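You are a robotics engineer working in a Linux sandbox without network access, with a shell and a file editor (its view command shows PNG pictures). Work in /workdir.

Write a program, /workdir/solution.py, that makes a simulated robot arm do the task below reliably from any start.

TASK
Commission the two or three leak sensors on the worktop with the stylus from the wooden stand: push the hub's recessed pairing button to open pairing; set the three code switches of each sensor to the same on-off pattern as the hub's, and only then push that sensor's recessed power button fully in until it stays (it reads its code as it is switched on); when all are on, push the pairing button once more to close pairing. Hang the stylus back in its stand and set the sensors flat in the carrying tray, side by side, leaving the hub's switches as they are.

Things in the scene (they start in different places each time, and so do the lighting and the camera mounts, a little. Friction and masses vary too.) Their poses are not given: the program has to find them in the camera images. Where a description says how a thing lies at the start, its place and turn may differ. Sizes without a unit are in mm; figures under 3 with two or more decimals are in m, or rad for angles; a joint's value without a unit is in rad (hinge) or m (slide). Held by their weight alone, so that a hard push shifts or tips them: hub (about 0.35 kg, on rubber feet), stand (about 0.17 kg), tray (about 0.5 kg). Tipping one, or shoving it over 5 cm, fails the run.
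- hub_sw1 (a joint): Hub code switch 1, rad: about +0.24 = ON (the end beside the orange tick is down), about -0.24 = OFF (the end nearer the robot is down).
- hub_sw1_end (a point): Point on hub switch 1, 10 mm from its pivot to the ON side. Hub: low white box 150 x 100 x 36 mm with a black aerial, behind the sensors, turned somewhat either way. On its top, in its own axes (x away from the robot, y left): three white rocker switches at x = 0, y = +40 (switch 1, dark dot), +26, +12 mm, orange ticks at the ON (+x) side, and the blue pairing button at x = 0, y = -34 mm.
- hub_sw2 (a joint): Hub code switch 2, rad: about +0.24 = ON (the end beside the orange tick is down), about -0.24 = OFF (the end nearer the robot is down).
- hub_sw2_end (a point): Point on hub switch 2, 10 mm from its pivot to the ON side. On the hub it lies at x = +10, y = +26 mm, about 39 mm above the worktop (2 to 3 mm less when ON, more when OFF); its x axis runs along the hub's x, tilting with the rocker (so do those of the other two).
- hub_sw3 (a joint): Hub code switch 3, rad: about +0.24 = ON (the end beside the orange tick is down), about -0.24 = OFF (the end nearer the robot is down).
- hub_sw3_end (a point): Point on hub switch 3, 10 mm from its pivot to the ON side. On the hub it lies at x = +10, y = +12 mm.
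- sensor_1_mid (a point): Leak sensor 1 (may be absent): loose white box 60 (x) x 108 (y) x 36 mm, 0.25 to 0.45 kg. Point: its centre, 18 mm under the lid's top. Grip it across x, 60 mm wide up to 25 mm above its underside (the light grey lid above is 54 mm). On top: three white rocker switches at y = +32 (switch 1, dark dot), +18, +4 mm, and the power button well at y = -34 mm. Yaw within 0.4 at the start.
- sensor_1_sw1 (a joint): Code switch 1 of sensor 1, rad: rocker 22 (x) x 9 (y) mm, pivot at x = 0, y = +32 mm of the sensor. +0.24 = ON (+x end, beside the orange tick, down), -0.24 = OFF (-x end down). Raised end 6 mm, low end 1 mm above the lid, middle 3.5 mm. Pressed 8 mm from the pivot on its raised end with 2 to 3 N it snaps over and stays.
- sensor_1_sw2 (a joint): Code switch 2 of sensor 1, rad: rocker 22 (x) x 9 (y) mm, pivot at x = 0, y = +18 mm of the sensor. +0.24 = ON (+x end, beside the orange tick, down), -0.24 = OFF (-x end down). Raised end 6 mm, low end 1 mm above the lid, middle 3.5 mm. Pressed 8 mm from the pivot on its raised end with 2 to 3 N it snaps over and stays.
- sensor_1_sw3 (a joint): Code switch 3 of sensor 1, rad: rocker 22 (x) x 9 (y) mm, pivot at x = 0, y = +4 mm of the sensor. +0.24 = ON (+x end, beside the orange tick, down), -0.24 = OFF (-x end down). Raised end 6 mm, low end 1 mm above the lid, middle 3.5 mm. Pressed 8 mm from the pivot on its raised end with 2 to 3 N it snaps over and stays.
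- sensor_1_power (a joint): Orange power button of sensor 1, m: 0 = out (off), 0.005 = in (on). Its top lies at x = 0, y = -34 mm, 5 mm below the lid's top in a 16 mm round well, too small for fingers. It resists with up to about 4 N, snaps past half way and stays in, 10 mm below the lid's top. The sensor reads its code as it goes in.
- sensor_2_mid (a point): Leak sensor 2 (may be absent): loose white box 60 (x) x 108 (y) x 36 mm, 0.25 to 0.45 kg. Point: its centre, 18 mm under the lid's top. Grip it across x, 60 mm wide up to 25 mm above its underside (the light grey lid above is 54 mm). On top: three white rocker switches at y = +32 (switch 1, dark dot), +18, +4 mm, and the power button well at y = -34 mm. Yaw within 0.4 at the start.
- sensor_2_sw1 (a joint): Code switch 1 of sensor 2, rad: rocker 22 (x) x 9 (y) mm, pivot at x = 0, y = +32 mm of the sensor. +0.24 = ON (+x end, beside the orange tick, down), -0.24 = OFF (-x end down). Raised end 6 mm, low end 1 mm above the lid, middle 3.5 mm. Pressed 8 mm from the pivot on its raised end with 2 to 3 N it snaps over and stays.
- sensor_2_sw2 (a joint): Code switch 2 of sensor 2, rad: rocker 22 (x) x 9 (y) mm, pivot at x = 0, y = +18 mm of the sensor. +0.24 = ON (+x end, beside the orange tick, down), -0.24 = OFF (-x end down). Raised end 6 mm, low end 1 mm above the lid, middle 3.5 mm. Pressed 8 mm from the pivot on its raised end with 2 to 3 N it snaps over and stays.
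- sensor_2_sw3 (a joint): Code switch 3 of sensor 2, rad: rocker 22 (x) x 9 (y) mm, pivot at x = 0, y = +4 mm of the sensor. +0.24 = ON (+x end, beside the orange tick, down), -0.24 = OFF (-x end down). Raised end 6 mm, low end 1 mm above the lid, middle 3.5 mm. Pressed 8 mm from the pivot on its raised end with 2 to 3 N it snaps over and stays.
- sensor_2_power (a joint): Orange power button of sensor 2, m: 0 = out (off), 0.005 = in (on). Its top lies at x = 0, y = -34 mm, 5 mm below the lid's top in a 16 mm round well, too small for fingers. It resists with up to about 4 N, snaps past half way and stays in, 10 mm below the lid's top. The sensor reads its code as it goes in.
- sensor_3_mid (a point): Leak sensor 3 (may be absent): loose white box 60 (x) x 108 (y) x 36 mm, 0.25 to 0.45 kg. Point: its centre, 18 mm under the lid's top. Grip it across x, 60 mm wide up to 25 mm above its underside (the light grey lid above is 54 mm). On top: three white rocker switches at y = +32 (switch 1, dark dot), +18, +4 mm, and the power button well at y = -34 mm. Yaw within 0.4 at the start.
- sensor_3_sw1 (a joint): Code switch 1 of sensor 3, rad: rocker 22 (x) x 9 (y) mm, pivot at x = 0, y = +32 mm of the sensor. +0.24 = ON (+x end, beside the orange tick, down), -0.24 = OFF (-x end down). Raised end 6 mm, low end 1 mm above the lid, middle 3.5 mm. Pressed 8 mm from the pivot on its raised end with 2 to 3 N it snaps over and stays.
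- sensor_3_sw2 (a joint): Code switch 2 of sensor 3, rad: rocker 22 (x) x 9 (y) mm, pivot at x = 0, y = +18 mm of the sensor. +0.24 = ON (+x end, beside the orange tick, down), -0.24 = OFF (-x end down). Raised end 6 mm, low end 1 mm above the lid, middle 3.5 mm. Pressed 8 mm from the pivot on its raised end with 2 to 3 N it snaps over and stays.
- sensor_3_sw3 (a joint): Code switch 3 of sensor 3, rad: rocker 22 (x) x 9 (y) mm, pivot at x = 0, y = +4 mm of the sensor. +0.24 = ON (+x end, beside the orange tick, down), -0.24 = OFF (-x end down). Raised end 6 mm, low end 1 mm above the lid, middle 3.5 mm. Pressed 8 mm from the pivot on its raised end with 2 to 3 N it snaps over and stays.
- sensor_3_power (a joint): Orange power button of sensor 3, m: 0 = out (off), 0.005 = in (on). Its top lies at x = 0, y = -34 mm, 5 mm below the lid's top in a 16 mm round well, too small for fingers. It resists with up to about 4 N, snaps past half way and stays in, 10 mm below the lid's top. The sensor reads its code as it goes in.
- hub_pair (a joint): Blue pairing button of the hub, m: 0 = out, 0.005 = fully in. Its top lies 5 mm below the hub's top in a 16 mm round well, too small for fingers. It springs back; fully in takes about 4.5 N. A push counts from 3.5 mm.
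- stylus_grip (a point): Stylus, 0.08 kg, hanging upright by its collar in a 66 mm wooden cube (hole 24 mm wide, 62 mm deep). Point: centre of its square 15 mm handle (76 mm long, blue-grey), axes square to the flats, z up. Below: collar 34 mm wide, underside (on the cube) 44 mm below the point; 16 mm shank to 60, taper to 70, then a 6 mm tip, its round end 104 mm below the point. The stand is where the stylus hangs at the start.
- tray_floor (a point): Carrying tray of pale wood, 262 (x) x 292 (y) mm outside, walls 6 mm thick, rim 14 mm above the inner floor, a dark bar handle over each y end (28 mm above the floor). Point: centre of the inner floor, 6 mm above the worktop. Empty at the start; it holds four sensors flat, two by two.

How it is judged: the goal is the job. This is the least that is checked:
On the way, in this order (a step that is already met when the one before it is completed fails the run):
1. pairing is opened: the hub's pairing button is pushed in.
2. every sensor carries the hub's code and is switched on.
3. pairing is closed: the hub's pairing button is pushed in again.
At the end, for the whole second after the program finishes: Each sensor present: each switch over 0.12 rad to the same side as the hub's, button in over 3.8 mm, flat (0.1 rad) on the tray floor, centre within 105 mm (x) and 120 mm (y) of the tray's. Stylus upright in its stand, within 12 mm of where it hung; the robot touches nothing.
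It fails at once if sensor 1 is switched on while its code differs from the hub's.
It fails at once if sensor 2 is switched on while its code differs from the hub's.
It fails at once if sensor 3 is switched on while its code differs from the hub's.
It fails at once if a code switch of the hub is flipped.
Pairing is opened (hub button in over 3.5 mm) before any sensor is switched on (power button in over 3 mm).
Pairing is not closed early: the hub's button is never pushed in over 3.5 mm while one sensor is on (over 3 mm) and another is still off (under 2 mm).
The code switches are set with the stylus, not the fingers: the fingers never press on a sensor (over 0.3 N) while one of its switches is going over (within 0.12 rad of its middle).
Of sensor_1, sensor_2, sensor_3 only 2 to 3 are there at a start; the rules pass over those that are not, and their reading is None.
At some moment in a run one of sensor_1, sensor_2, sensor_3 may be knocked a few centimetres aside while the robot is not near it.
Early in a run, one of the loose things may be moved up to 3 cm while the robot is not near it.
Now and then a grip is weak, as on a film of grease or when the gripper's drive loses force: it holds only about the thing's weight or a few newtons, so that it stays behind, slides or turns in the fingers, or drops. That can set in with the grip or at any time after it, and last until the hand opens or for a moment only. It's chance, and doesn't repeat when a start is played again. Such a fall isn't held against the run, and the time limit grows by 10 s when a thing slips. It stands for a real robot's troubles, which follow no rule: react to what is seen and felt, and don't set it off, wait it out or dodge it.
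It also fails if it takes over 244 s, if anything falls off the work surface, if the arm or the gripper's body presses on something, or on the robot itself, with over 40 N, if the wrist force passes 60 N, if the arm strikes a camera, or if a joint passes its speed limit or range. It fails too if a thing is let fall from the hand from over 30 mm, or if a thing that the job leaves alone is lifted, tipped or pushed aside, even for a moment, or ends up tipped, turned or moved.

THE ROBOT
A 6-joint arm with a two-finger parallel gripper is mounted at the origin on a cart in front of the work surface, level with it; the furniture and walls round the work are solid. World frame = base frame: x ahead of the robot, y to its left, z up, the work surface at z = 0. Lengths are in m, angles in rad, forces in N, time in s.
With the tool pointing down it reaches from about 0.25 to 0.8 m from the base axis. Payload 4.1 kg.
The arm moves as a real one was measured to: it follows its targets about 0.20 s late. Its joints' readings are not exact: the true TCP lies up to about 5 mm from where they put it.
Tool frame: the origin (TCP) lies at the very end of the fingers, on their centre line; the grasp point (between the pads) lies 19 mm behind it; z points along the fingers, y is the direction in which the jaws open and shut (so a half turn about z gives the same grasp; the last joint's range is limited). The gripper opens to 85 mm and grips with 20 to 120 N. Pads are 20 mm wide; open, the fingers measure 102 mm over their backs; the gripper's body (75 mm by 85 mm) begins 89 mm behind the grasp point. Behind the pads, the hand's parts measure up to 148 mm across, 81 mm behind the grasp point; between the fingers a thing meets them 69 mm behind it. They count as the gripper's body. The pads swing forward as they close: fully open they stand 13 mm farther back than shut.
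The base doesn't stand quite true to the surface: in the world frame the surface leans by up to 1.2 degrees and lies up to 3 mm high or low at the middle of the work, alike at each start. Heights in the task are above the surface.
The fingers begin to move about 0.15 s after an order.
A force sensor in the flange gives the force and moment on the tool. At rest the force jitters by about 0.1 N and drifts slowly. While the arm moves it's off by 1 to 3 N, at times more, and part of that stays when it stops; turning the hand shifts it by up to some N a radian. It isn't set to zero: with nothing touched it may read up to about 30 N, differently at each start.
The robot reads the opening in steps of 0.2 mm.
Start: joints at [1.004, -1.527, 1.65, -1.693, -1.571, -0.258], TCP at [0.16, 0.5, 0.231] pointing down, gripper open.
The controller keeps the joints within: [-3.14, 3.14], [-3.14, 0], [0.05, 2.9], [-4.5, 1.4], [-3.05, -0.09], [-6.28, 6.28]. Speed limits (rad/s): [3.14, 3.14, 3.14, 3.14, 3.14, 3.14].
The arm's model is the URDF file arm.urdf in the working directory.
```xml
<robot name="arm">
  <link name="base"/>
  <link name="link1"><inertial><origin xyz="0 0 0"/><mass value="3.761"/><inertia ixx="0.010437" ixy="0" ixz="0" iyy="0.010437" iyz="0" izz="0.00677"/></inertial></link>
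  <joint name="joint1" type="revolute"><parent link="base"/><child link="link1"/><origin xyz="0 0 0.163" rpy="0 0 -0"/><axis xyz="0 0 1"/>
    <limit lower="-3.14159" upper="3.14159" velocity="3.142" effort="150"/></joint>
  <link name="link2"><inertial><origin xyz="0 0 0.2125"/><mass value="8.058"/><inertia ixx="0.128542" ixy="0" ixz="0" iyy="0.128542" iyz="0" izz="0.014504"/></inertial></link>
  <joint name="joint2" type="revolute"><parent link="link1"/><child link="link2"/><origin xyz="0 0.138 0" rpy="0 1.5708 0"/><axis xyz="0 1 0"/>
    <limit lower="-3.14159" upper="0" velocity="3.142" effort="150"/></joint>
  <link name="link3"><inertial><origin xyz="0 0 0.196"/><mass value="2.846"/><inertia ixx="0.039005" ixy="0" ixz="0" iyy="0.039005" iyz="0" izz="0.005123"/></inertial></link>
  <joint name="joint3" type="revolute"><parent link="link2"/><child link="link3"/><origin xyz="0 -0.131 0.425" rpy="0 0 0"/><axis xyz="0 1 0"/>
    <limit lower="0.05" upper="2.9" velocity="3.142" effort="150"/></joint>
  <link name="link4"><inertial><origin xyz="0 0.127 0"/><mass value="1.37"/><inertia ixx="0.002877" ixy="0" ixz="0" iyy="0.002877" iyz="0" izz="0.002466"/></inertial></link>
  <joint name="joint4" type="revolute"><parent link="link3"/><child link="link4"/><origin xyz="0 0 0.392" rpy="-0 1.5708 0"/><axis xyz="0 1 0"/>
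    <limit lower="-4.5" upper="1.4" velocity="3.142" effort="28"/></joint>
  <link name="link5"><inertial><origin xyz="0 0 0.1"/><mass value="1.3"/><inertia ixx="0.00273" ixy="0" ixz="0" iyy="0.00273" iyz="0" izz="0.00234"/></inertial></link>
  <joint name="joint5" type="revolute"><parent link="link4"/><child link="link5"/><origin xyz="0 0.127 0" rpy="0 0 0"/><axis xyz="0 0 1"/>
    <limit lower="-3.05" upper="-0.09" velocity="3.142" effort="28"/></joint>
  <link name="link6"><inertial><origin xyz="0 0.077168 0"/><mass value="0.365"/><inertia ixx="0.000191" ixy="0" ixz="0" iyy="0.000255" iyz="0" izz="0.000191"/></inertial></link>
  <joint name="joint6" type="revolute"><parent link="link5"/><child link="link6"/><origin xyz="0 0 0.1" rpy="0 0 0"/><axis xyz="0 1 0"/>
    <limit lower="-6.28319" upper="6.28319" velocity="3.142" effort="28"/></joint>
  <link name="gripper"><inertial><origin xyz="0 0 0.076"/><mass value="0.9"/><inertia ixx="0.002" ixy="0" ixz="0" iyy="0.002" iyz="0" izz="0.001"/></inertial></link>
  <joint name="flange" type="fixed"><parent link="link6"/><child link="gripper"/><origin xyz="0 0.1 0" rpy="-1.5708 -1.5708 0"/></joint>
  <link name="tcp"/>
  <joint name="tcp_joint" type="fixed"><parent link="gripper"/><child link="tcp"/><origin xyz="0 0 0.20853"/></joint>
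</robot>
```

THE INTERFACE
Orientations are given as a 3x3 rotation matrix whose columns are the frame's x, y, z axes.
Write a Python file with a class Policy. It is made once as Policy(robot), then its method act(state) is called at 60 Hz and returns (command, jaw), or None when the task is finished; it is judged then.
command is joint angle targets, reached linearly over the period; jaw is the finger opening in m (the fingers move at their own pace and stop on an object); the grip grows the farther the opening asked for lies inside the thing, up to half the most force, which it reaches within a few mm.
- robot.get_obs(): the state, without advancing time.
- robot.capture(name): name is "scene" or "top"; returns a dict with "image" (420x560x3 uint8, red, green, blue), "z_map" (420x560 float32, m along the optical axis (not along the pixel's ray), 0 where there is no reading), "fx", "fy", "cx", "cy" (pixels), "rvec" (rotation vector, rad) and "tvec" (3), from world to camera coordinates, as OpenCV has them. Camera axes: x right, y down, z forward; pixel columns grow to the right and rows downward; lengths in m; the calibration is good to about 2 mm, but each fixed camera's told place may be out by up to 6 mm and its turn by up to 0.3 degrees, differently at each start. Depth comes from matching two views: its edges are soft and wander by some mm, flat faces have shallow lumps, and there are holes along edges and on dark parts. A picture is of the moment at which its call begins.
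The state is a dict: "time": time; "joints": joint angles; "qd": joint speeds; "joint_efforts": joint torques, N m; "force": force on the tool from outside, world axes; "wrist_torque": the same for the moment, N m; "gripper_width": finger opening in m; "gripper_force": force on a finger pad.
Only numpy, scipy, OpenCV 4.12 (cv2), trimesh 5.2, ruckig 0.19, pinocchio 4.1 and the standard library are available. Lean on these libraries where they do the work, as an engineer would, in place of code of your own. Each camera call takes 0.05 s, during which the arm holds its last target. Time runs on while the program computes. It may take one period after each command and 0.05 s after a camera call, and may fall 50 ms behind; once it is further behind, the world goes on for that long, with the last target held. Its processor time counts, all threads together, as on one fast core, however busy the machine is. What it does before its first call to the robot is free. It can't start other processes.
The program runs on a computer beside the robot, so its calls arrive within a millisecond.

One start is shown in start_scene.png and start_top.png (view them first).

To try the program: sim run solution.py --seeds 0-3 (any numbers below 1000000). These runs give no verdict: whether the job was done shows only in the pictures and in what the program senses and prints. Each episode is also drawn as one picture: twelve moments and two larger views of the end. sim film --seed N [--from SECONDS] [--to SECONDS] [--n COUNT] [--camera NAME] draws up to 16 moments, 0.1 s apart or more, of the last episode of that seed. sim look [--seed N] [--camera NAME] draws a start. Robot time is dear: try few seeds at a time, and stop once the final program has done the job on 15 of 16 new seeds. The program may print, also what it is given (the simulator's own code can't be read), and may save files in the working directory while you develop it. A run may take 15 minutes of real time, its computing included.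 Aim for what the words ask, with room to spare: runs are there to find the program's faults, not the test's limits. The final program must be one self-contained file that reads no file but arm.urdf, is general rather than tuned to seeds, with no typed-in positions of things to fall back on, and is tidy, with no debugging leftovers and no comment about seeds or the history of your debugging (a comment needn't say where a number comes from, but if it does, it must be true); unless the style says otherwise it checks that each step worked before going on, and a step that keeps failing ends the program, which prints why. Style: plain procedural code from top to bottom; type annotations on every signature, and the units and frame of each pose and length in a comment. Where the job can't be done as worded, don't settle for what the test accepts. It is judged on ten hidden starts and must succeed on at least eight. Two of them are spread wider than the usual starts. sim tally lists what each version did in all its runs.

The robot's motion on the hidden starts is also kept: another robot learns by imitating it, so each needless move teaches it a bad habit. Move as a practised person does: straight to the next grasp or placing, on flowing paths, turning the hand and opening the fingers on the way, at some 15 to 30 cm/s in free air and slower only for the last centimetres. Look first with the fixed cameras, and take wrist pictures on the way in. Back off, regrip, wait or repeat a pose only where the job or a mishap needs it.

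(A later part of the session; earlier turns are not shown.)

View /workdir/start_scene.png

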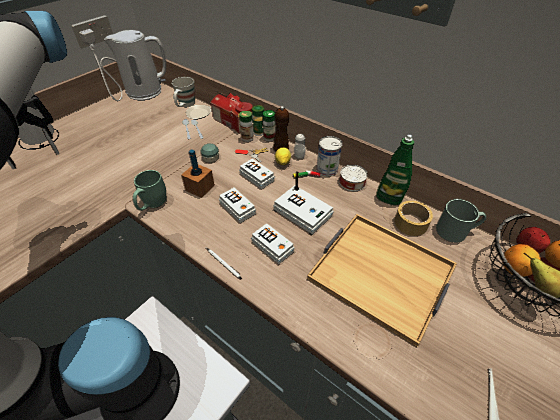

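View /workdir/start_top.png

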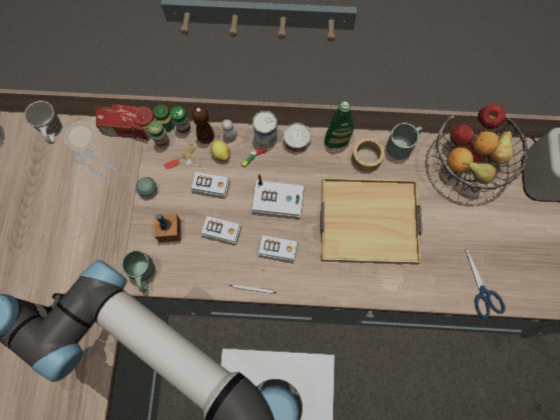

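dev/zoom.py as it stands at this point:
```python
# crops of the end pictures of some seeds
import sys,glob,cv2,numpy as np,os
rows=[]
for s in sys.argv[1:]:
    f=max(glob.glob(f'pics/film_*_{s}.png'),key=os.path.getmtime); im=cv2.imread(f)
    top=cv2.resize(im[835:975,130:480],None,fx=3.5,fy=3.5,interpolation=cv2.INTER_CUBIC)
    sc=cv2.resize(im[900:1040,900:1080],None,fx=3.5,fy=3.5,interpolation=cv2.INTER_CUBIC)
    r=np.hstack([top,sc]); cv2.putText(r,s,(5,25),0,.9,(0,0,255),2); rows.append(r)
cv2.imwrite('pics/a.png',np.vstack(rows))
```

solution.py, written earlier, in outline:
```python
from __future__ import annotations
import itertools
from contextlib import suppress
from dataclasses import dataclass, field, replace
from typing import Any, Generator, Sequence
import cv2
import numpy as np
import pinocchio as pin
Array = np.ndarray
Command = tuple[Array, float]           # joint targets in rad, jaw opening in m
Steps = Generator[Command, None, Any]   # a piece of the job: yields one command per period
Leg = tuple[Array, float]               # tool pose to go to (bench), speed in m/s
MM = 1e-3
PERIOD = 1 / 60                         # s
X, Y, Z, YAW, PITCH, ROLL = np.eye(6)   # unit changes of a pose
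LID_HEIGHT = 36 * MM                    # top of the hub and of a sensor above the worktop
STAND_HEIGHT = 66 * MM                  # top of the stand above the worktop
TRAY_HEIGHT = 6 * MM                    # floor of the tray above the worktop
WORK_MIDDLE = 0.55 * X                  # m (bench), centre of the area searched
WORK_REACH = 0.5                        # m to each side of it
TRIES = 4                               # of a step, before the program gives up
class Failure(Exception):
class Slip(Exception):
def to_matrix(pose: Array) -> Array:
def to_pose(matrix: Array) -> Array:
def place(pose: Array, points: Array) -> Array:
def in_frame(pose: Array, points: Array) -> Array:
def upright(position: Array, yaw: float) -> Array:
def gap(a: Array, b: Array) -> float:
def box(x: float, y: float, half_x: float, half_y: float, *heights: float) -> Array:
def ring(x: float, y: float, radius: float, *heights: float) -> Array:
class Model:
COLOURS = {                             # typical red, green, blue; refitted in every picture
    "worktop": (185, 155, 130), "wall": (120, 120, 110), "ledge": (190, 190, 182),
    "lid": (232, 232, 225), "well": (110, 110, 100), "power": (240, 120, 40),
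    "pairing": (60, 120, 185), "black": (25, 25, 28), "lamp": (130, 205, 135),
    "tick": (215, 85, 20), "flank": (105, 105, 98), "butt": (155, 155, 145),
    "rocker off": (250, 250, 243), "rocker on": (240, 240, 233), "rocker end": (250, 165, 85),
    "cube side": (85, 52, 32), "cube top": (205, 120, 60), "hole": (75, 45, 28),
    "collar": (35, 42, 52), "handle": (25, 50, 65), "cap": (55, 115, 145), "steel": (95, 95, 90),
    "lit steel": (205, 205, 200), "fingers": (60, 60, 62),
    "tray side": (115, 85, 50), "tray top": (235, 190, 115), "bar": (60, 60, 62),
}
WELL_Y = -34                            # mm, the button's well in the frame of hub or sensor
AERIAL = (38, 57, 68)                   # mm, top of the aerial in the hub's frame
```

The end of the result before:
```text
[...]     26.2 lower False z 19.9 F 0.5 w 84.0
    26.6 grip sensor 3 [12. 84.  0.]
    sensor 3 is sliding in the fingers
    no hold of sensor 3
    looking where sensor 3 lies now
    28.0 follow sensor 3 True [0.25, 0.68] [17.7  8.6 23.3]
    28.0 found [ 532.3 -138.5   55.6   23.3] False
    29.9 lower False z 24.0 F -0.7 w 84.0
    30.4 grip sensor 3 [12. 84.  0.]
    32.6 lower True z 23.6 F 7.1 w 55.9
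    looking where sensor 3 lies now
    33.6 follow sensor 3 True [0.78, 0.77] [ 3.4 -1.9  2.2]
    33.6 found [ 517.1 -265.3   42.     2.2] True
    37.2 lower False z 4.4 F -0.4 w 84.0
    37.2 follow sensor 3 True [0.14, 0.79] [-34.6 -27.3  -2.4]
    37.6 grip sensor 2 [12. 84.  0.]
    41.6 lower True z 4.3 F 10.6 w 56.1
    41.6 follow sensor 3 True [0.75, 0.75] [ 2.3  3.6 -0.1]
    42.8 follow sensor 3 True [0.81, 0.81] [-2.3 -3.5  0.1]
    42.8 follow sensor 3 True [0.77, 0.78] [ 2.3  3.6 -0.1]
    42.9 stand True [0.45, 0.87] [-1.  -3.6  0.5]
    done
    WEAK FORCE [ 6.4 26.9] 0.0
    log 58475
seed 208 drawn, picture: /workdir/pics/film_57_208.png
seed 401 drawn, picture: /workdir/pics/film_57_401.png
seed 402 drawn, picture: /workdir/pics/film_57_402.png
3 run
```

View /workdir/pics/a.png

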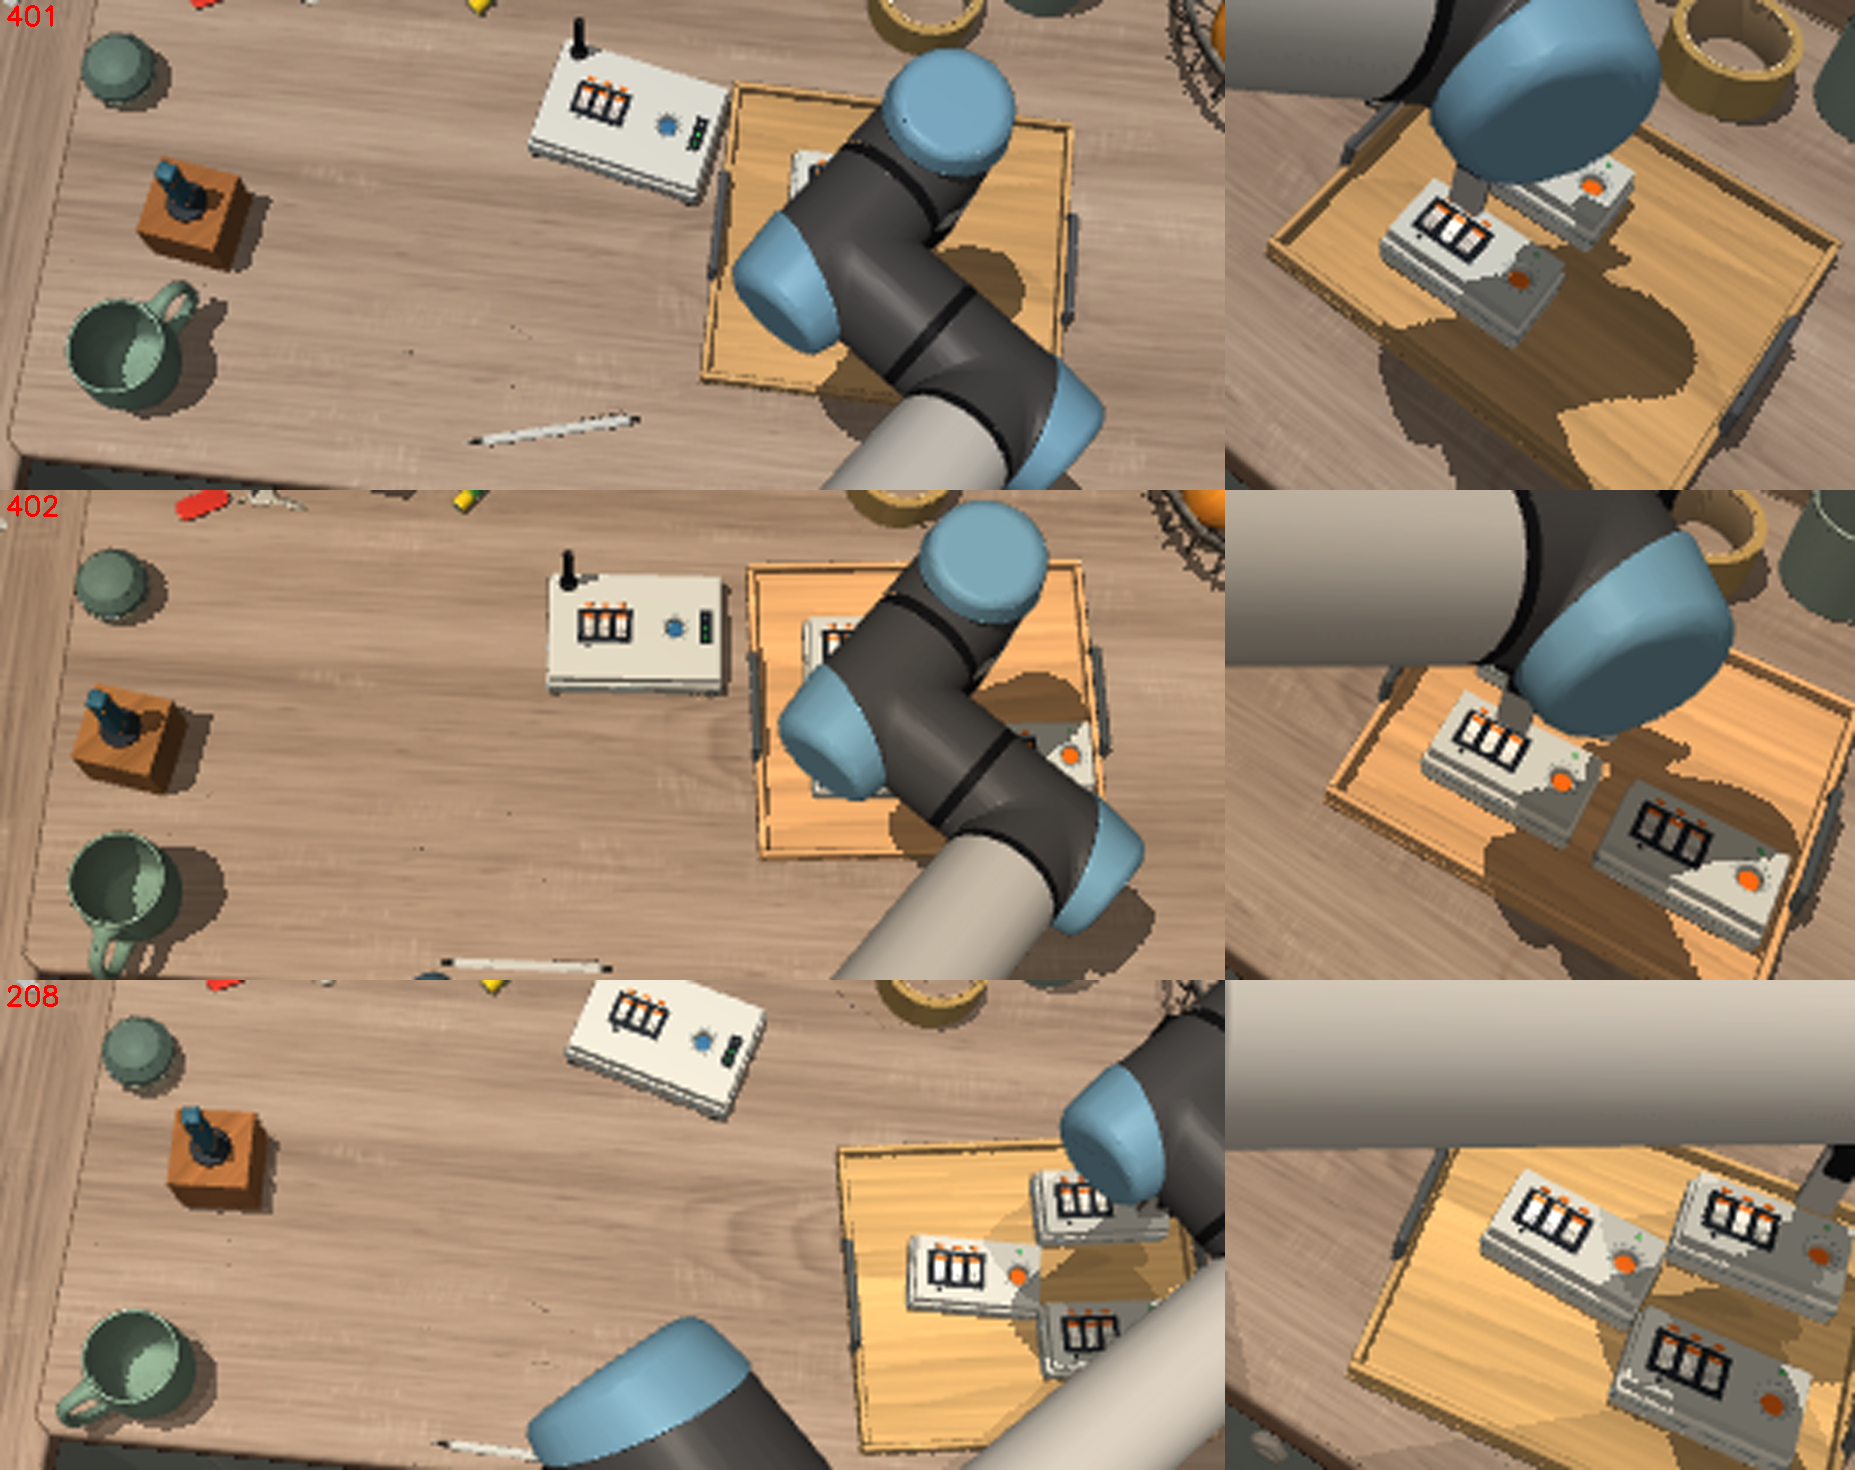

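```bash
cd /workdir && python - <<'E'
import sys,pickle; sys.path.insert(0,'.')
from solution import *
np.set_printoptions(precision=1,suppress=True,linewidth=200)
m=pin.buildModelFromUrdf('arm.urdf'); a=Arm(None,m,m.createData())
for k,t0,t1 in (('06556',9.75,10.45),('58475',17.15,17.85),('58475',26.35,27.0),('58475',20.95,21.6)):
    G=pickle.load(open(f'data/r{k}.pkl','rb')); a.bench=G['bench']; print(k)
    for s,_,j in G['states'][::2]:
        if t0<s['time']<t1: print('  ',round(s['time'],2),'z',round(hand_matrix(a,s['joints'])[2,3]*1e3,1),'w',round(s['gripper_width']*1e3,1),'g',round(s['gripper_force'],1),'fz',round(s['force'][2],1),j)
E
```

```text
06556
   9.76 z 1.4 w 80.4 g 0.0 fz 6.0 0.04
   9.79 z 1.3 w 75.7 g 0.0 fz 6.1 0.04
   9.82 z 1.2 w 70.6 g 0.0 fz 6.0 0.04
   9.86 z 1.2 w 65.7 g 0.0 fz 6.2 0.04
   9.89 z 1.1 w 60.5 g 0.0 fz 5.8 0.04
   9.93 z 1.6 w 56.8 g 58.0 fz 41.8 0.04
   9.96 z 1.9 w 56.6 g 59.8 fz 24.6 0.04
   9.99 z 1.9 w 56.6 g 59.9 fz 25.7 0.04
   10.03 z 1.9 w 56.6 g 59.9 fz 25.5 0.04
   10.06 z 1.9 w 56.6 g 59.9 fz 25.7 0.04
   10.09 z 1.8 w 56.3 g 64.3 fz 13.6 0.04
   10.12 z 1.8 w 56.3 g 64.3 fz 12.9 0.04
   10.16 z 1.8 w 57.8 g 39.9 fz 3.2 0.04
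   10.19 z 2.0 w 59.3 g 12.1 fz 4.0 0.04
   10.22 z 3.1 w 59.3 g 11.9 fz 3.6 0.04
   10.26 z 4.9 w 59.3 g 11.4 fz 3.2 0.04
   10.29 z 7.8 w 59.3 g 10.6 fz 3.2 0.04
   10.32 z 11.8 w 59.3 g 9.6 fz 2.9 0.04
   10.36 z 16.7 w 59.3 g 7.7 fz 3.1 0.04
   10.39 z 22.4 w 54.9 g 2.1 fz 3.1 0.04
   10.43 z 28.6 w 52.7 g 15.8 fz 4.7 0.04
58475
   17.18 z 1.7 w 84.0 g 0.0 fz 1.5 0.04
   17.22 z 1.5 w 80.4 g 0.0 fz 1.0 0.04
   17.25 z 1.3 w 75.7 g 0.0 fz 1.2 0.04
   17.28 z 1.2 w 70.6 g 0.0 fz 1.3 0.04
   17.32 z 1.2 w 65.7 g 0.0 fz 1.0 0.04
   17.35 z 1.1 w 60.5 g 0.4 fz 2.0 0.04
   17.38 z 1.7 w 56.6 g 58.6 fz 35.8 0.04
   17.42 z 2.0 w 56.3 g 61.2 fz 16.2 0.04
   17.45 z 2.0 w 56.3 g 61.4 fz 17.3 0.04
   17.48 z 2.0 w 56.3 g 61.4 fz 17.5 0.04
   17.52 z 1.9 w 56.3 g 61.4 fz 17.4 0.04
   17.55 z 2.0 w 56.3 g 61.4 fz 16.6 0.04
   17.58 z 1.9 w 56.1 g 64.1 fz 8.7 0.04
   17.62 z 2.0 w 56.1 g 63.4 fz 1.7 0.04
   17.65 z 2.1 w 59.3 g 11.7 fz -0.8 0.04
   17.68 z 3.0 w 59.3 g 11.3 fz -1.4 0.04
   17.72 z 4.9 w 59.3 g 10.8 fz -1.8 0.04
   17.75 z 7.8 w 59.3 g 10.1 fz -1.9 0.04
   17.78 z 11.7 w 59.0 g 11.9 fz -0.3 0.04
   17.82 z 16.7 w 58.3 g 12.6 fz -1.0 0.04
58475
   26.38 z 16.7 w 75.7 g 0.0 fz 0.8 0.04
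   26.41 z 16.6 w 70.6 g 0.0 fz 0.8 0.04
   26.44 z 16.6 w 65.7 g 0.8 fz 1.3 0.04
   26.48 z 16.7 w 60.8 g 22.2 fz 28.1 0.04
   26.51 z 17.5 w 57.8 g 57.6 fz 23.3 0.04
   26.54 z 17.7 w 57.8 g 57.2 fz 21.3 0.04
   26.57 z 17.7 w 57.8 g 57.2 fz 21.2 0.04
   26.61 z 17.7 w 57.8 g 57.2 fz 21.1 0.04
   26.64 z 17.8 w 57.8 g 57.2 fz 21.0 0.04
   26.68 z 17.5 w 55.1 g 72.4 fz 5.3 0.04
   26.71 z 17.3 w 55.1 g 73.1 fz 9.1 0.04
   26.74 z 17.4 w 55.1 g 72.7 fz 3.8 0.04
   26.77 z 17.7 w 55.1 g 72.1 fz -1.9 0.04
   26.81 z 18.4 w 55.1 g 71.4 fz -3.6 0.04
   26.84 z 20.1 w 56.6 g 48.6 fz -3.6 0.04
   26.88 z 22.9 w 56.6 g 46.0 fz -3.7 0.04
   26.91 z 26.9 w 56.6 g 39.6 fz -3.9 0.04
   26.94 z 31.9 w 55.1 g 11.2 fz 3.6 0.04
   26.98 z 37.7 w 52.4 g 18.1 fz -1.0 0.04
58475
   20.98 z 1.4 w 78.2 g 0.0 fz 1.0 0.04
   21.02 z 1.3 w 73.0 g 0.0 fz 1.0 0.04
   21.05 z 1.2 w 68.1 g 1.2 fz 2.3 0.04
   21.08 z 1.1 w 63.2 g 1.4 fz 3.3 0.04
   21.12 z 1.2 w 58.3 g 27.3 fz 36.9 0.04
   21.15 z 2.0 w 56.3 g 61.5 fz 16.3 0.04
   21.18 z 2.0 w 56.3 g 61.5 fz 16.7 0.04
   21.22 z 2.0 w 56.3 g 61.5 fz 17.0 0.04
   21.25 z 1.9 w 56.3 g 61.5 fz 17.0 0.04
   21.28 z 2.0 w 56.3 g 61.5 fz 16.8 0.04
   21.32 z 2.0 w 56.3 g 61.4 fz 15.3 0.04
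   21.35 z 2.0 w 56.3 g 61.5 fz 10.0 0.04
   21.38 z 2.2 w 56.1 g 63.6 fz -0.5 0.04
   21.42 z 2.6 w 56.1 g 64.1 fz -3.7 0.04
   21.45 z 3.8 w 56.1 g 64.1 fz -4.3 0.04
   21.48 z 6.0 w 56.1 g 64.1 fz -4.4 0.04
   21.52 z 9.4 w 56.1 g 64.1 fz -4.9 0.04
   21.55 z 13.9 w 56.1 g 64.2 fz -4.4 0.04
   21.58 z 19.3 w 56.1 g 64.2 fz -4.5 0.04
```

```bash
cd /workdir && sed -n '/^# -* the sensors into the tray/,$p' solution.py; sed -n '/^def find_fallen_stylus/,/^# -* pushing/p' solution.py; grep -n -i -E "seed|debug|todo|pickle|open\(" solution.py
```

```text
# ---------------------------------------------------------------- the sensors into the tray

GRIP_DEPTH = 35 * MM                    # m from a sensor's lid down to the TCP
LOOK_HEIGHT = 0.125                     # m: from here the open hand hides nothing of a sensor
SENSOR_WIDTH = 60 * MM                  # m, where it is gripped
SENSOR_OPENING = 76 * MM                # m between the fingers as they let go
WIDE_OPENING = 84 * MM                  # m between them on the way to a grip, if there is room
KNUCKLES = MM * np.array([74, 22])      # m, half the hand's size above the fingers, in a sensor's frame
SLOTS = MM * np.array([(-47, -64), (47, 64), (-47, 64)])    # m, the sensors' centres in the tray's frame


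def finger_corners(opening: float, along: float) -> Array:
    """Corners (m, a sensor's frame) of the fingers, at an opening and a place along it (m)."""
    return np.vstack([box(side * (opening / MM / 2 + 6), along / MM, 6, 11, 0) for side in (-1, 1)])


def choose_grip(scene: Scene, sensor: Device) -> tuple[float, float, float]:
    """Room for the hand, its opening and its place along the sensor (all m) for the best grip."""
    tall = in_frame(sensor.pose, np.vstack([scene.clutter, place(scene.stand, ring(0, 0, 12, 0))]))
    grips = []
    for along in MM * np.array([0, -12, 12, -24, 24, -36, 36]):
        for opening in (WIDE_OPENING, SENSOR_OPENING, 68 * MM):
            low = room(scene, sensor, place(sensor.pose, finger_corners(opening, along)))
            high = (np.abs(tall[:, :2] - [0, along]) - KNUCKLES).max(1).min()
            grips.append((min(low, high, (opening - SENSOR_WIDTH) / 2), opening, along))
    return max(grips, key=lambda grip: grip[0] - 0.2 * abs(grip[2]))


def choose_slot(scene: Scene, sensor: Device, along: float) -> Array:
    """Pose (bench) of the lid in the tray: the next slot, or the nearest place that is free.

    along: m, the fingers' place along the sensor.
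    """
    to_come = sum(not in_tray(scene, other) for other in scene.sensors if other is not sensor)
    slot = SLOTS[-1 - to_come]
    outline = np.vstack([box(0, 0, x, y, 0) for x in (0, 30) for y in (0, 27, 54)]
                        + [finger_corners(SENSOR_OPENING, along)])
    spots = sorted(itertools.product(np.arange(-67, 68, 19) * MM, np.arange(-72, 73, 12) * MM),
                   key=lambda spot: gap(np.array(spot), slot))
    for spot in [slot, *spots]:
        pose = upright(place(scene.tray, np.r_[spot, LID_HEIGHT]), scene.tray[3])
        if room(scene, sensor, place(pose, outline)) > 4 * MM:
            return pose
    raise Failure(f"the tray has no free place for {sensor.name}")


def take_sensor(arm: Arm, scene: Scene, sensor: Device) -> Steps:
    """Grip a sensor across its width; returns the hand's pose in the sensor's frame."""
    start = commanded(arm)
    across = (np.pi / 2 - np.pi * np.round(sensor.pose[3] / np.pi)) * YAW   # the lesser turn of two
    above = sensor.pose + (LOOK_HEIGHT - LID_HEIGHT) * Z + across - sensor.lead
    arm.jaw = WIDE_OPENING
    height = skyline(scene, start, above, 60 * MM, STYLUS_TOP) + 15 * MM
    yield from move(arm, over(start, above, height))
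    view = look(arm, scene)
    if not propped(sensor) and in_sight(view, sensor.pose, 40 * MM) and not follow(view, scene, sensor):
        raise Slip
    _, arm.jaw, along = choose_grip(scene, sensor)
    in_sensor = along * Y - GRIP_DEPTH * Z + across
    grip = to_pose(to_matrix(sensor.pose) @ to_matrix(in_sensor)) - sensor.lead
    legs = [(grip + 70 * MM * Z, FAST), (grip + 38 * MM * Z, 0.15), (grip, NEAR)]
    _, trace = yield from lower(arm, legs, grip[2] + 48 * MM, 6.0, 0.25)
    if trace[-1, 0] > grip[2] + 12 * MM + min(propped(sensor), 10 * MM):
        raise Slip
    arm.jaw = 40 * MM
    yield from tick(arm)
    follow_far(look(arm, scene), scene, grip)
    yield from work_jaws(arm, 40 * MM)
    if not -7 * MM < arm.state["gripper_width"] - SENSOR_WIDTH < 4 * MM or arm.state["gripper_force"] < WEAK:
        raise Slip
    arm.least_width = arm.state["gripper_width"] - 3.5 * MM
    return in_sensor


def way_past_hub(scene: Scene, start: Array, goal: Array) -> list[Array]:
    """Poses (bench) from start to goal, by the hub's front if the straight way crosses its switches."""
    switches = place(scene.hub.pose, switch_y(True, 1) * MM * Y[:3])
    if not min(start[1], goal[1]) < switches[1] < max(start[1], goal[1]):
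        return [start, goal]
    abreast = start + (goal - start) * (switches[1] - start[1]) / (goal[1] - start[1])
    return [start, abreast - max(abreast[0] - switches[0] + 80 * MM, 0) * X, goal]


def land(arm: Arm, scene: Scene, sensor: Device, in_sensor: Array, sag: float) -> Steps:
    """Carry the held sensor to a free place in the tray and lower it until it rests on something.

    in_sensor: the hand's pose in the sensor's frame. sag: m by which the sensor may hang low.
    Returns the lid's pose there (bench), and whether it came down as far as the tray's floor.
    """
    slot = choose_slot(scene, sensor, in_sensor[1]) + (np.pi / 2 - in_sensor[3]) * YAW
    goal = to_pose(to_matrix(slot) @ to_matrix(in_sensor)) - scene.hub.lead
    way = way_past_hub(scene, commanded(arm), goal)
    height = max(skyline(scene, a, b, 80 * MM, STYLUS_TOP) for a, b in itertools.pairwise(way)) + 22 * MM
    legs = [(pose + max(height + sag - pose[2], 0) * Z, FAST) for pose in way]
    contact = goal + sag * Z
    legs += [(contact + 42 * MM * Z, 0.15), (contact + 7 * MM * Z, NEAR), (goal - 20 * MM * Z, 0.02)]
    landed, trace = yield from lower(arm, legs, contact[2] + 46 * MM, 7.0, 0.35)
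    if not landed:
        raise Failure(f"{sensor.name} does not meet the tray's floor")
    return slot, trace[-1, 0] < contact[2] + 22 * MM


def set_down(arm: Arm, scene: Scene, sensor: Device, in_sensor: Array) -> Steps:
    """Set the held sensor in the tray; in_sensor is the hand's pose in the sensor's frame."""
    sag = propped(sensor)
    try:
        slot, on_floor = yield from land(arm, scene, sensor, in_sensor, sag)
    except Slip:                        # the fingers may yet have caught it by its narrower lid
        print(f"{sensor.name} is sliding in the fingers")
        sag, arm.least_width = 30 * MM, 45 * MM
        yield from move(arm, [(commanded(arm) + sag * Z, 0.15)], 0.15)
        slot, on_floor = yield from land(arm, scene, sensor, in_sensor, sag)
    if not on_floor:
        print(f"{sensor.name} landed too high; looking at the tray again")
        yield from stand_aside(arm)
        on_worktop = replace(scene, sensors=[other for other in scene.sensors if other is not sensor])
        view = look(arm, scene, "top")
        follow_tray(view, scene)
        follow_far(view, on_worktop, arm.rest)
        slot, on_floor = yield from land(arm, scene, sensor, in_sensor, sag)
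    sensor.pose = slot
    yield from let_go(arm, scene, SENSOR_OPENING)
    if sag or not on_floor:
        yield from find_again(arm, scene, sensor)


def correct_level(view: View, scene: Scene, sensor: Device) -> None:
    """Move a sensor that was matched at worktop level up its line of sight, to what it lies on."""
    sight = np.r_[view.eye - sensor.pose[:3], 0, 0, 0]
    depths = depths_around(view, sensor.pose)
    rises = sight[2] * (1 - depths / (view.matrix[2] @ np.r_[sensor.pose[:3], 1]))
    floor = TRAY_HEIGHT * over_tray(scene, sensor.pose)
    raised = (floor + 9 * MM < rises) & (rises < 55 * MM)       # on or against another thing
    rise = np.median(rises[raised]) if raised.mean() > 0.5 else floor
    sensor.pose = sensor.pose + rise * sight / sight[2]


def find_again(arm: Arm, scene: Scene, sensor: Device) -> Steps:
    """After a mishap with a sensor, open the hand, lift it and find where the sensor now lies."""
    print(f"looking where {sensor.name} lies now")
    here = measured(arm)
    yield from work_jaws(arm, SENSOR_OPENING)
    yield from move(arm, [(upright(np.r_[here[:2], max(here[2], LOOK_HEIGHT)], here[3]), FAST)])
    yield from settle(arm, 20 * MM)
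    view = look(arm, scene)
    sensor.pose = upright(np.r_[here[:2], LID_HEIGHT], 0.0)
    if not follow(view, scene, sensor, 0.15, np.pi / 2):
        yield from stand_aside(arm)
        view = look(arm, scene, "top")
        follow_tray(view, scene)
        sensor.pose = WORK_MIDDLE + LID_HEIGHT * Z
        if not follow(view, scene, sensor, WORK_REACH, np.pi):
            raise Failure(f"{sensor.name} is not to be seen lying face up")
    correct_level(view, scene, sensor)


def fill_tray(arm: Arm, scene: Scene) -> Steps:
    """Set all the sensors in the tray and lift the hand.

    The one nearest the tray goes first unless it is hemmed in, so that none is carried over another.
    """
    for _ in range(len(scene.sensors) + 2 * TRIES):
        waiting = [sensor for sensor in scene.sensors if not in_tray(scene, sensor)]
        if waiting:
            free = [sensor for sensor in waiting if choose_grip(scene, sensor)[0] >= 3 * MM]
            sensor = min(free or waiting, key=lambda sensor: gap(sensor.pose, scene.tray))
            try:
                in_sensor = yield from take_sensor(arm, scene, sensor)
                yield from set_down(arm, scene, sensor, in_sensor)
            except Slip:
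                print(f"no hold of {sensor.name}")
                yield from find_again(arm, scene, sensor)
            continue
        here = commanded(arm)
        yield from move(arm, [(here + max(LOOK_HEIGHT - here[2], 0) * Z, FAST)])
        yield from settle(arm, 5 * MM)
        views = [look(arm, scene, camera) for camera in ("scene", "top")]
        for sensor in scene.sensors:
            seen = [follow(view, scene, sensor) for view in views if in_sight(view, sensor.pose, 40 * MM)]
            if seen and not any(seen):
                yield from find_again(arm, scene, sensor)
        if all(in_tray(scene, sensor) for sensor in scene.sensors):
            return
    raise Failure("the sensors could not all be set in the tray")


# ---------------------------------------------------------------- the job

def job(arm: Arm) -> Steps:
    """The whole job from top to bottom."""
    arm.joints = arm.state["joints"].copy()
    shots = {name: arm.robot.capture(name) for name in ("scene", "top")}
    arm.bench = find_bench([make_view(name, shot, np.eye(4)) for name, shot in shots.items()])
    arm.rest = commanded(arm)
    scene = survey(shots, arm.bench)
    yield from take_stylus(arm, scene)
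    for device in [scene.hub, *round_trip(scene), scene.hub]:
        yield from with_stylus(arm, scene, device)
    yield from hang_stylus(arm, scene)
    yield from fill_tray(arm, scene)
    if not follow_stand(look(arm, scene, "top"), scene):
        raise Failure("the stylus no longer hangs in its stand")
    print("done")


class Policy:
    """Runs the job one period at a time."""

    def __init__(self, robot: Any) -> None:
        """Load the arm's model; the job starts with the first call of act."""
        cv2.setNumThreads(1)
        model = pin.buildModelFromUrdf("arm.urdf")
        self.arm = Arm(robot, model, model.createData())
        self.steps = job(self.arm)

    def act(self, state: dict) -> Command | None:
        """The command for this period, or None when the job is done or has to stop."""
        self.arm.state = state
        try:
            return next(self.steps, None)
        except Failure as failure:
            print(f"stopped: {failure}")
            return None
def find_fallen_stylus(arm: Arm, scene: Scene, near: Array) -> Array:
    """Pose (bench, as in lying_model) of the stylus that fell near a pose (bench)."""
    top, side, model = look(arm, scene, "top"), look(arm, scene), lying_model()
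    height = 17 * MM + TRAY_HEIGHT * over_tray(scene, near)
    resting = np.r_[near[:2], height, 0, 0.12, 0]       # on its collar and the end of its handle
    score, pose = search(top, model, turned(resting, np.pi, np.pi / 18), 0.2)[0]
    if score < MATCH:
        raise Failure("the fallen stylus is not to be seen")
    pose = search(top, model, turned(pose, 0.2, 0.04), 8 * MM, 2 * MM)[0][1]
    pose = fit(top, model, pose, LEVEL_STEPS, 5)[0]
    # Seen from the side, it may turn out to be propped up on something.
    sight = np.r_[(top.eye - pose[:3]) / (top.eye[2] - pose[2]), 0, 0, 0]
    propped = [pose + rise * sight + tilt * PITCH
               for rise in np.arange(0, 61, 6) * MM for tilt in np.arange(-0.8, 0.61, 0.1)]
    score, other = search(side, model, propped, 3 * MM)[0]
    if in_sight(side, pose) and score > max(MATCH, search(side, model, [pose], 6 * MM)[0][0] + 0.05):
        pose = pose + (other[2] - pose[2]) * sight + (other[4] - pose[4]) * PITCH
        pose = fit(top, model, pose, LEVEL_STEPS, 4)[0]
    return pose


def pick_up_stylus(arm: Arm, scene: Scene) -> Steps:
    """Find the stylus that has left the hand; unless it hangs in its stand, pick it up and right it.

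    The hand leans towards the handle's end for this grip, so that it need not lie level afterwards.
    Where the wrist has no room for that, the stylus is first laid in the empty tray.
    """
    print("the stylus has left the hand; looking for it")
    arm.tool = np.eye(4)
    near = measured(arm)
    for _ in range(TRIES):
        yield from work_jaws(arm, 32 * MM)
        yield from stand_aside(arm)
        view = look(arm, scene)
        follow_far(view, scene, arm.rest)
        if follow_stand(view, scene):
            return
        near = lying = find_fallen_stylus(arm, scene, near)
        wrist = place(upright(lying, lying[3]), 0.17 * X[:3])
        lean = 0.42 if 0.42 < np.linalg.norm(wrist[:2]) < 0.78 and wrist[0] < 0.7 else 0.0
        spot = max(itertools.product((45, 25, 65), (0, -6, 6)),     # mm, the lying stylus's frame
                   key=lambda spot: min(room(scene, None, place(lying, box(*spot, 12, 27, 0))), 0))
        point = place(lying, MM * np.r_[spot, 0])
        grip = np.r_[point[:2], point[2] - (3 if lean else 6) * MM, lying[3], lean, 0] - scene.stand_lead
        above = grip + (0.22 - grip[2]) * Z
        legs = [(above, FAST), (grip + 65 * MM * Z, 0.18), (grip + 10 * MM * Z, 0.04), (grip, 0.02)]
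        touched, _ = yield from lower(arm, legs, grip[2] + 55 * MM, 4.0)
        if touched:
            yield from move(arm, [(commanded(arm) + 3 * MM * Z, NEAR)], 0.15)
        if not (yield from grip_stylus(arm)):
            continue
        tip = to_matrix(lying) @ to_matrix(spot[1] * MM * Y - TIP_TO_COLLAR * X + np.pi / 2 * PITCH)
        tool = np.linalg.solve(hand_matrix(arm, arm.state["joints"]), tip)
        if lean:
            righted = to_pose(to_matrix(upright(scene.stand + 60 * MM * Z, 0.0)) @ np.linalg.inv(tool))
            yield from move(arm, [(grip + 30 * MM * Z, NEAR), (above, FAST), (righted, FAST)])
            arm.tool = tool
            return
        near = upright(scene.tray, np.pi / 2)
        legs = over(commanded(arm), near + 45 * MM * Z, 0.2) + [(near + 15 * MM * Z, NEAR), (near, 0.02)]
        yield from lower(arm, legs, near[2] + 50 * MM, 4.0)
    raise Failure("the fallen stylus could not be picked up")


def hang_stylus(arm: Arm, scene: Scene) -> Steps:
    """Lower the stylus into its stand and let go; the hand becomes the tool again."""
    for _ in range(2 * TRIES):
        with suppress(Slip):
            if not arm.least_width:
                yield from pick_up_stylus(arm, scene)
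            if not arm.least_width:
                return
            view, held = yield from carry_stylus(arm, scene, scene.stand + 22 * MM * Z)
            if not held:
                continue
            follow_stand(view, scene)
            homeward = np.clip((scene.home - scene.stand) * (X + Y), -1.5 * MM, 1.5 * MM)
            mouth = upright(scene.stand + homeward, commanded(arm)[3])
            seat = mouth - HANG_DEPTH * Z
            legs = [(mouth + 10 * MM * Z, 0.15), (seat + 7 * MM * Z, NEAR), (seat - 15 * MM * Z, 0.018)]
            _, trace = yield from lower(arm, legs, mouth[2] + 8 * MM, 3.5)
            if trace[-1, 0] < seat[2] + 15 * MM:
                yield from let_go(arm, scene, STYLUS_OPENING)
                arm.tool = np.eye(4)
                return
            print("the stylus stopped short of its seat; trying again")
    raise Failure("the stylus could not be hung in its stand")


# ---------------------------------------------------------------- pushing switches and buttons
```

```bash
cd /workdir && sed -i 's/^    propped = \[pose + rise/    guesses = [pose + rise/; s/search(side, model, propped, 3 \* MM)/search(side, model, guesses, 3 * MM)/' solution.py && sed -i 's/^    """Grip a sensor across its width; returns the hand.s pose in the sensor.s frame."""/    """Grip a sensor across its width; returns the hand'"'"'s pose in the sensor'"'"'s frame."""/' solution.py && md5sum solution.py && sim run solution.py --seeds 500-503 2>&1 | cut -c1-200 && python dev/zoom.py 500 501 502 503
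```

View /workdir/pics/a.png

```text
8ab3d488a4ce0eb55b0bbc5aaf094da1  solution.py
seed 500: ran (46.95 s, 1.0 s of it while the program computed)
  peaks (forces smoothed over 0.04 s; joint_speed as a share of its limit): {'wrist_N': 21.65, 'joint_speed': 0.26}
  printed:
    done
seed 501: ran (62.5 s, 1.37 s of it while the program computed)
  peaks (forces smoothed over 0.04 s; joint_speed as a share of its limit): {'wrist_N': 21.61, 'joint_speed': 0.3}
  printed:
    sensor 1 is sliding in the fingers
    no hold of sensor 1
    looking where sensor 1 lies now
    done
seed 502: ran (49.91 s, 1.04 s of it while the program computed)
  peaks (forces smoothed over 0.04 s; joint_speed as a share of its limit): {'wrist_N': 19.5, 'joint_speed': 0.43}
  printed:
    sensor 2 is sliding in the fingers
    no hold of sensor 2
    looking where sensor 2 lies now
    done
seed 503: ran (49.42 s, 1.1 s of it while the program computed)
  peaks (forces smoothed over 0.04 s; joint_speed as a share of its limit): {'wrist_N': 21.91, 'joint_speed': 0.27}
  printed:
    done
seed 500 drawn, picture: /workdir/pics/film_61_500.png
seed 501 drawn, picture: /workdir/pics/film_61_501.png
seed 502 drawn, picture: /workdir/pics/film_61_502.png
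seed 503 drawn, picture: /workdir/pics/film_61_503.png
4 run
```

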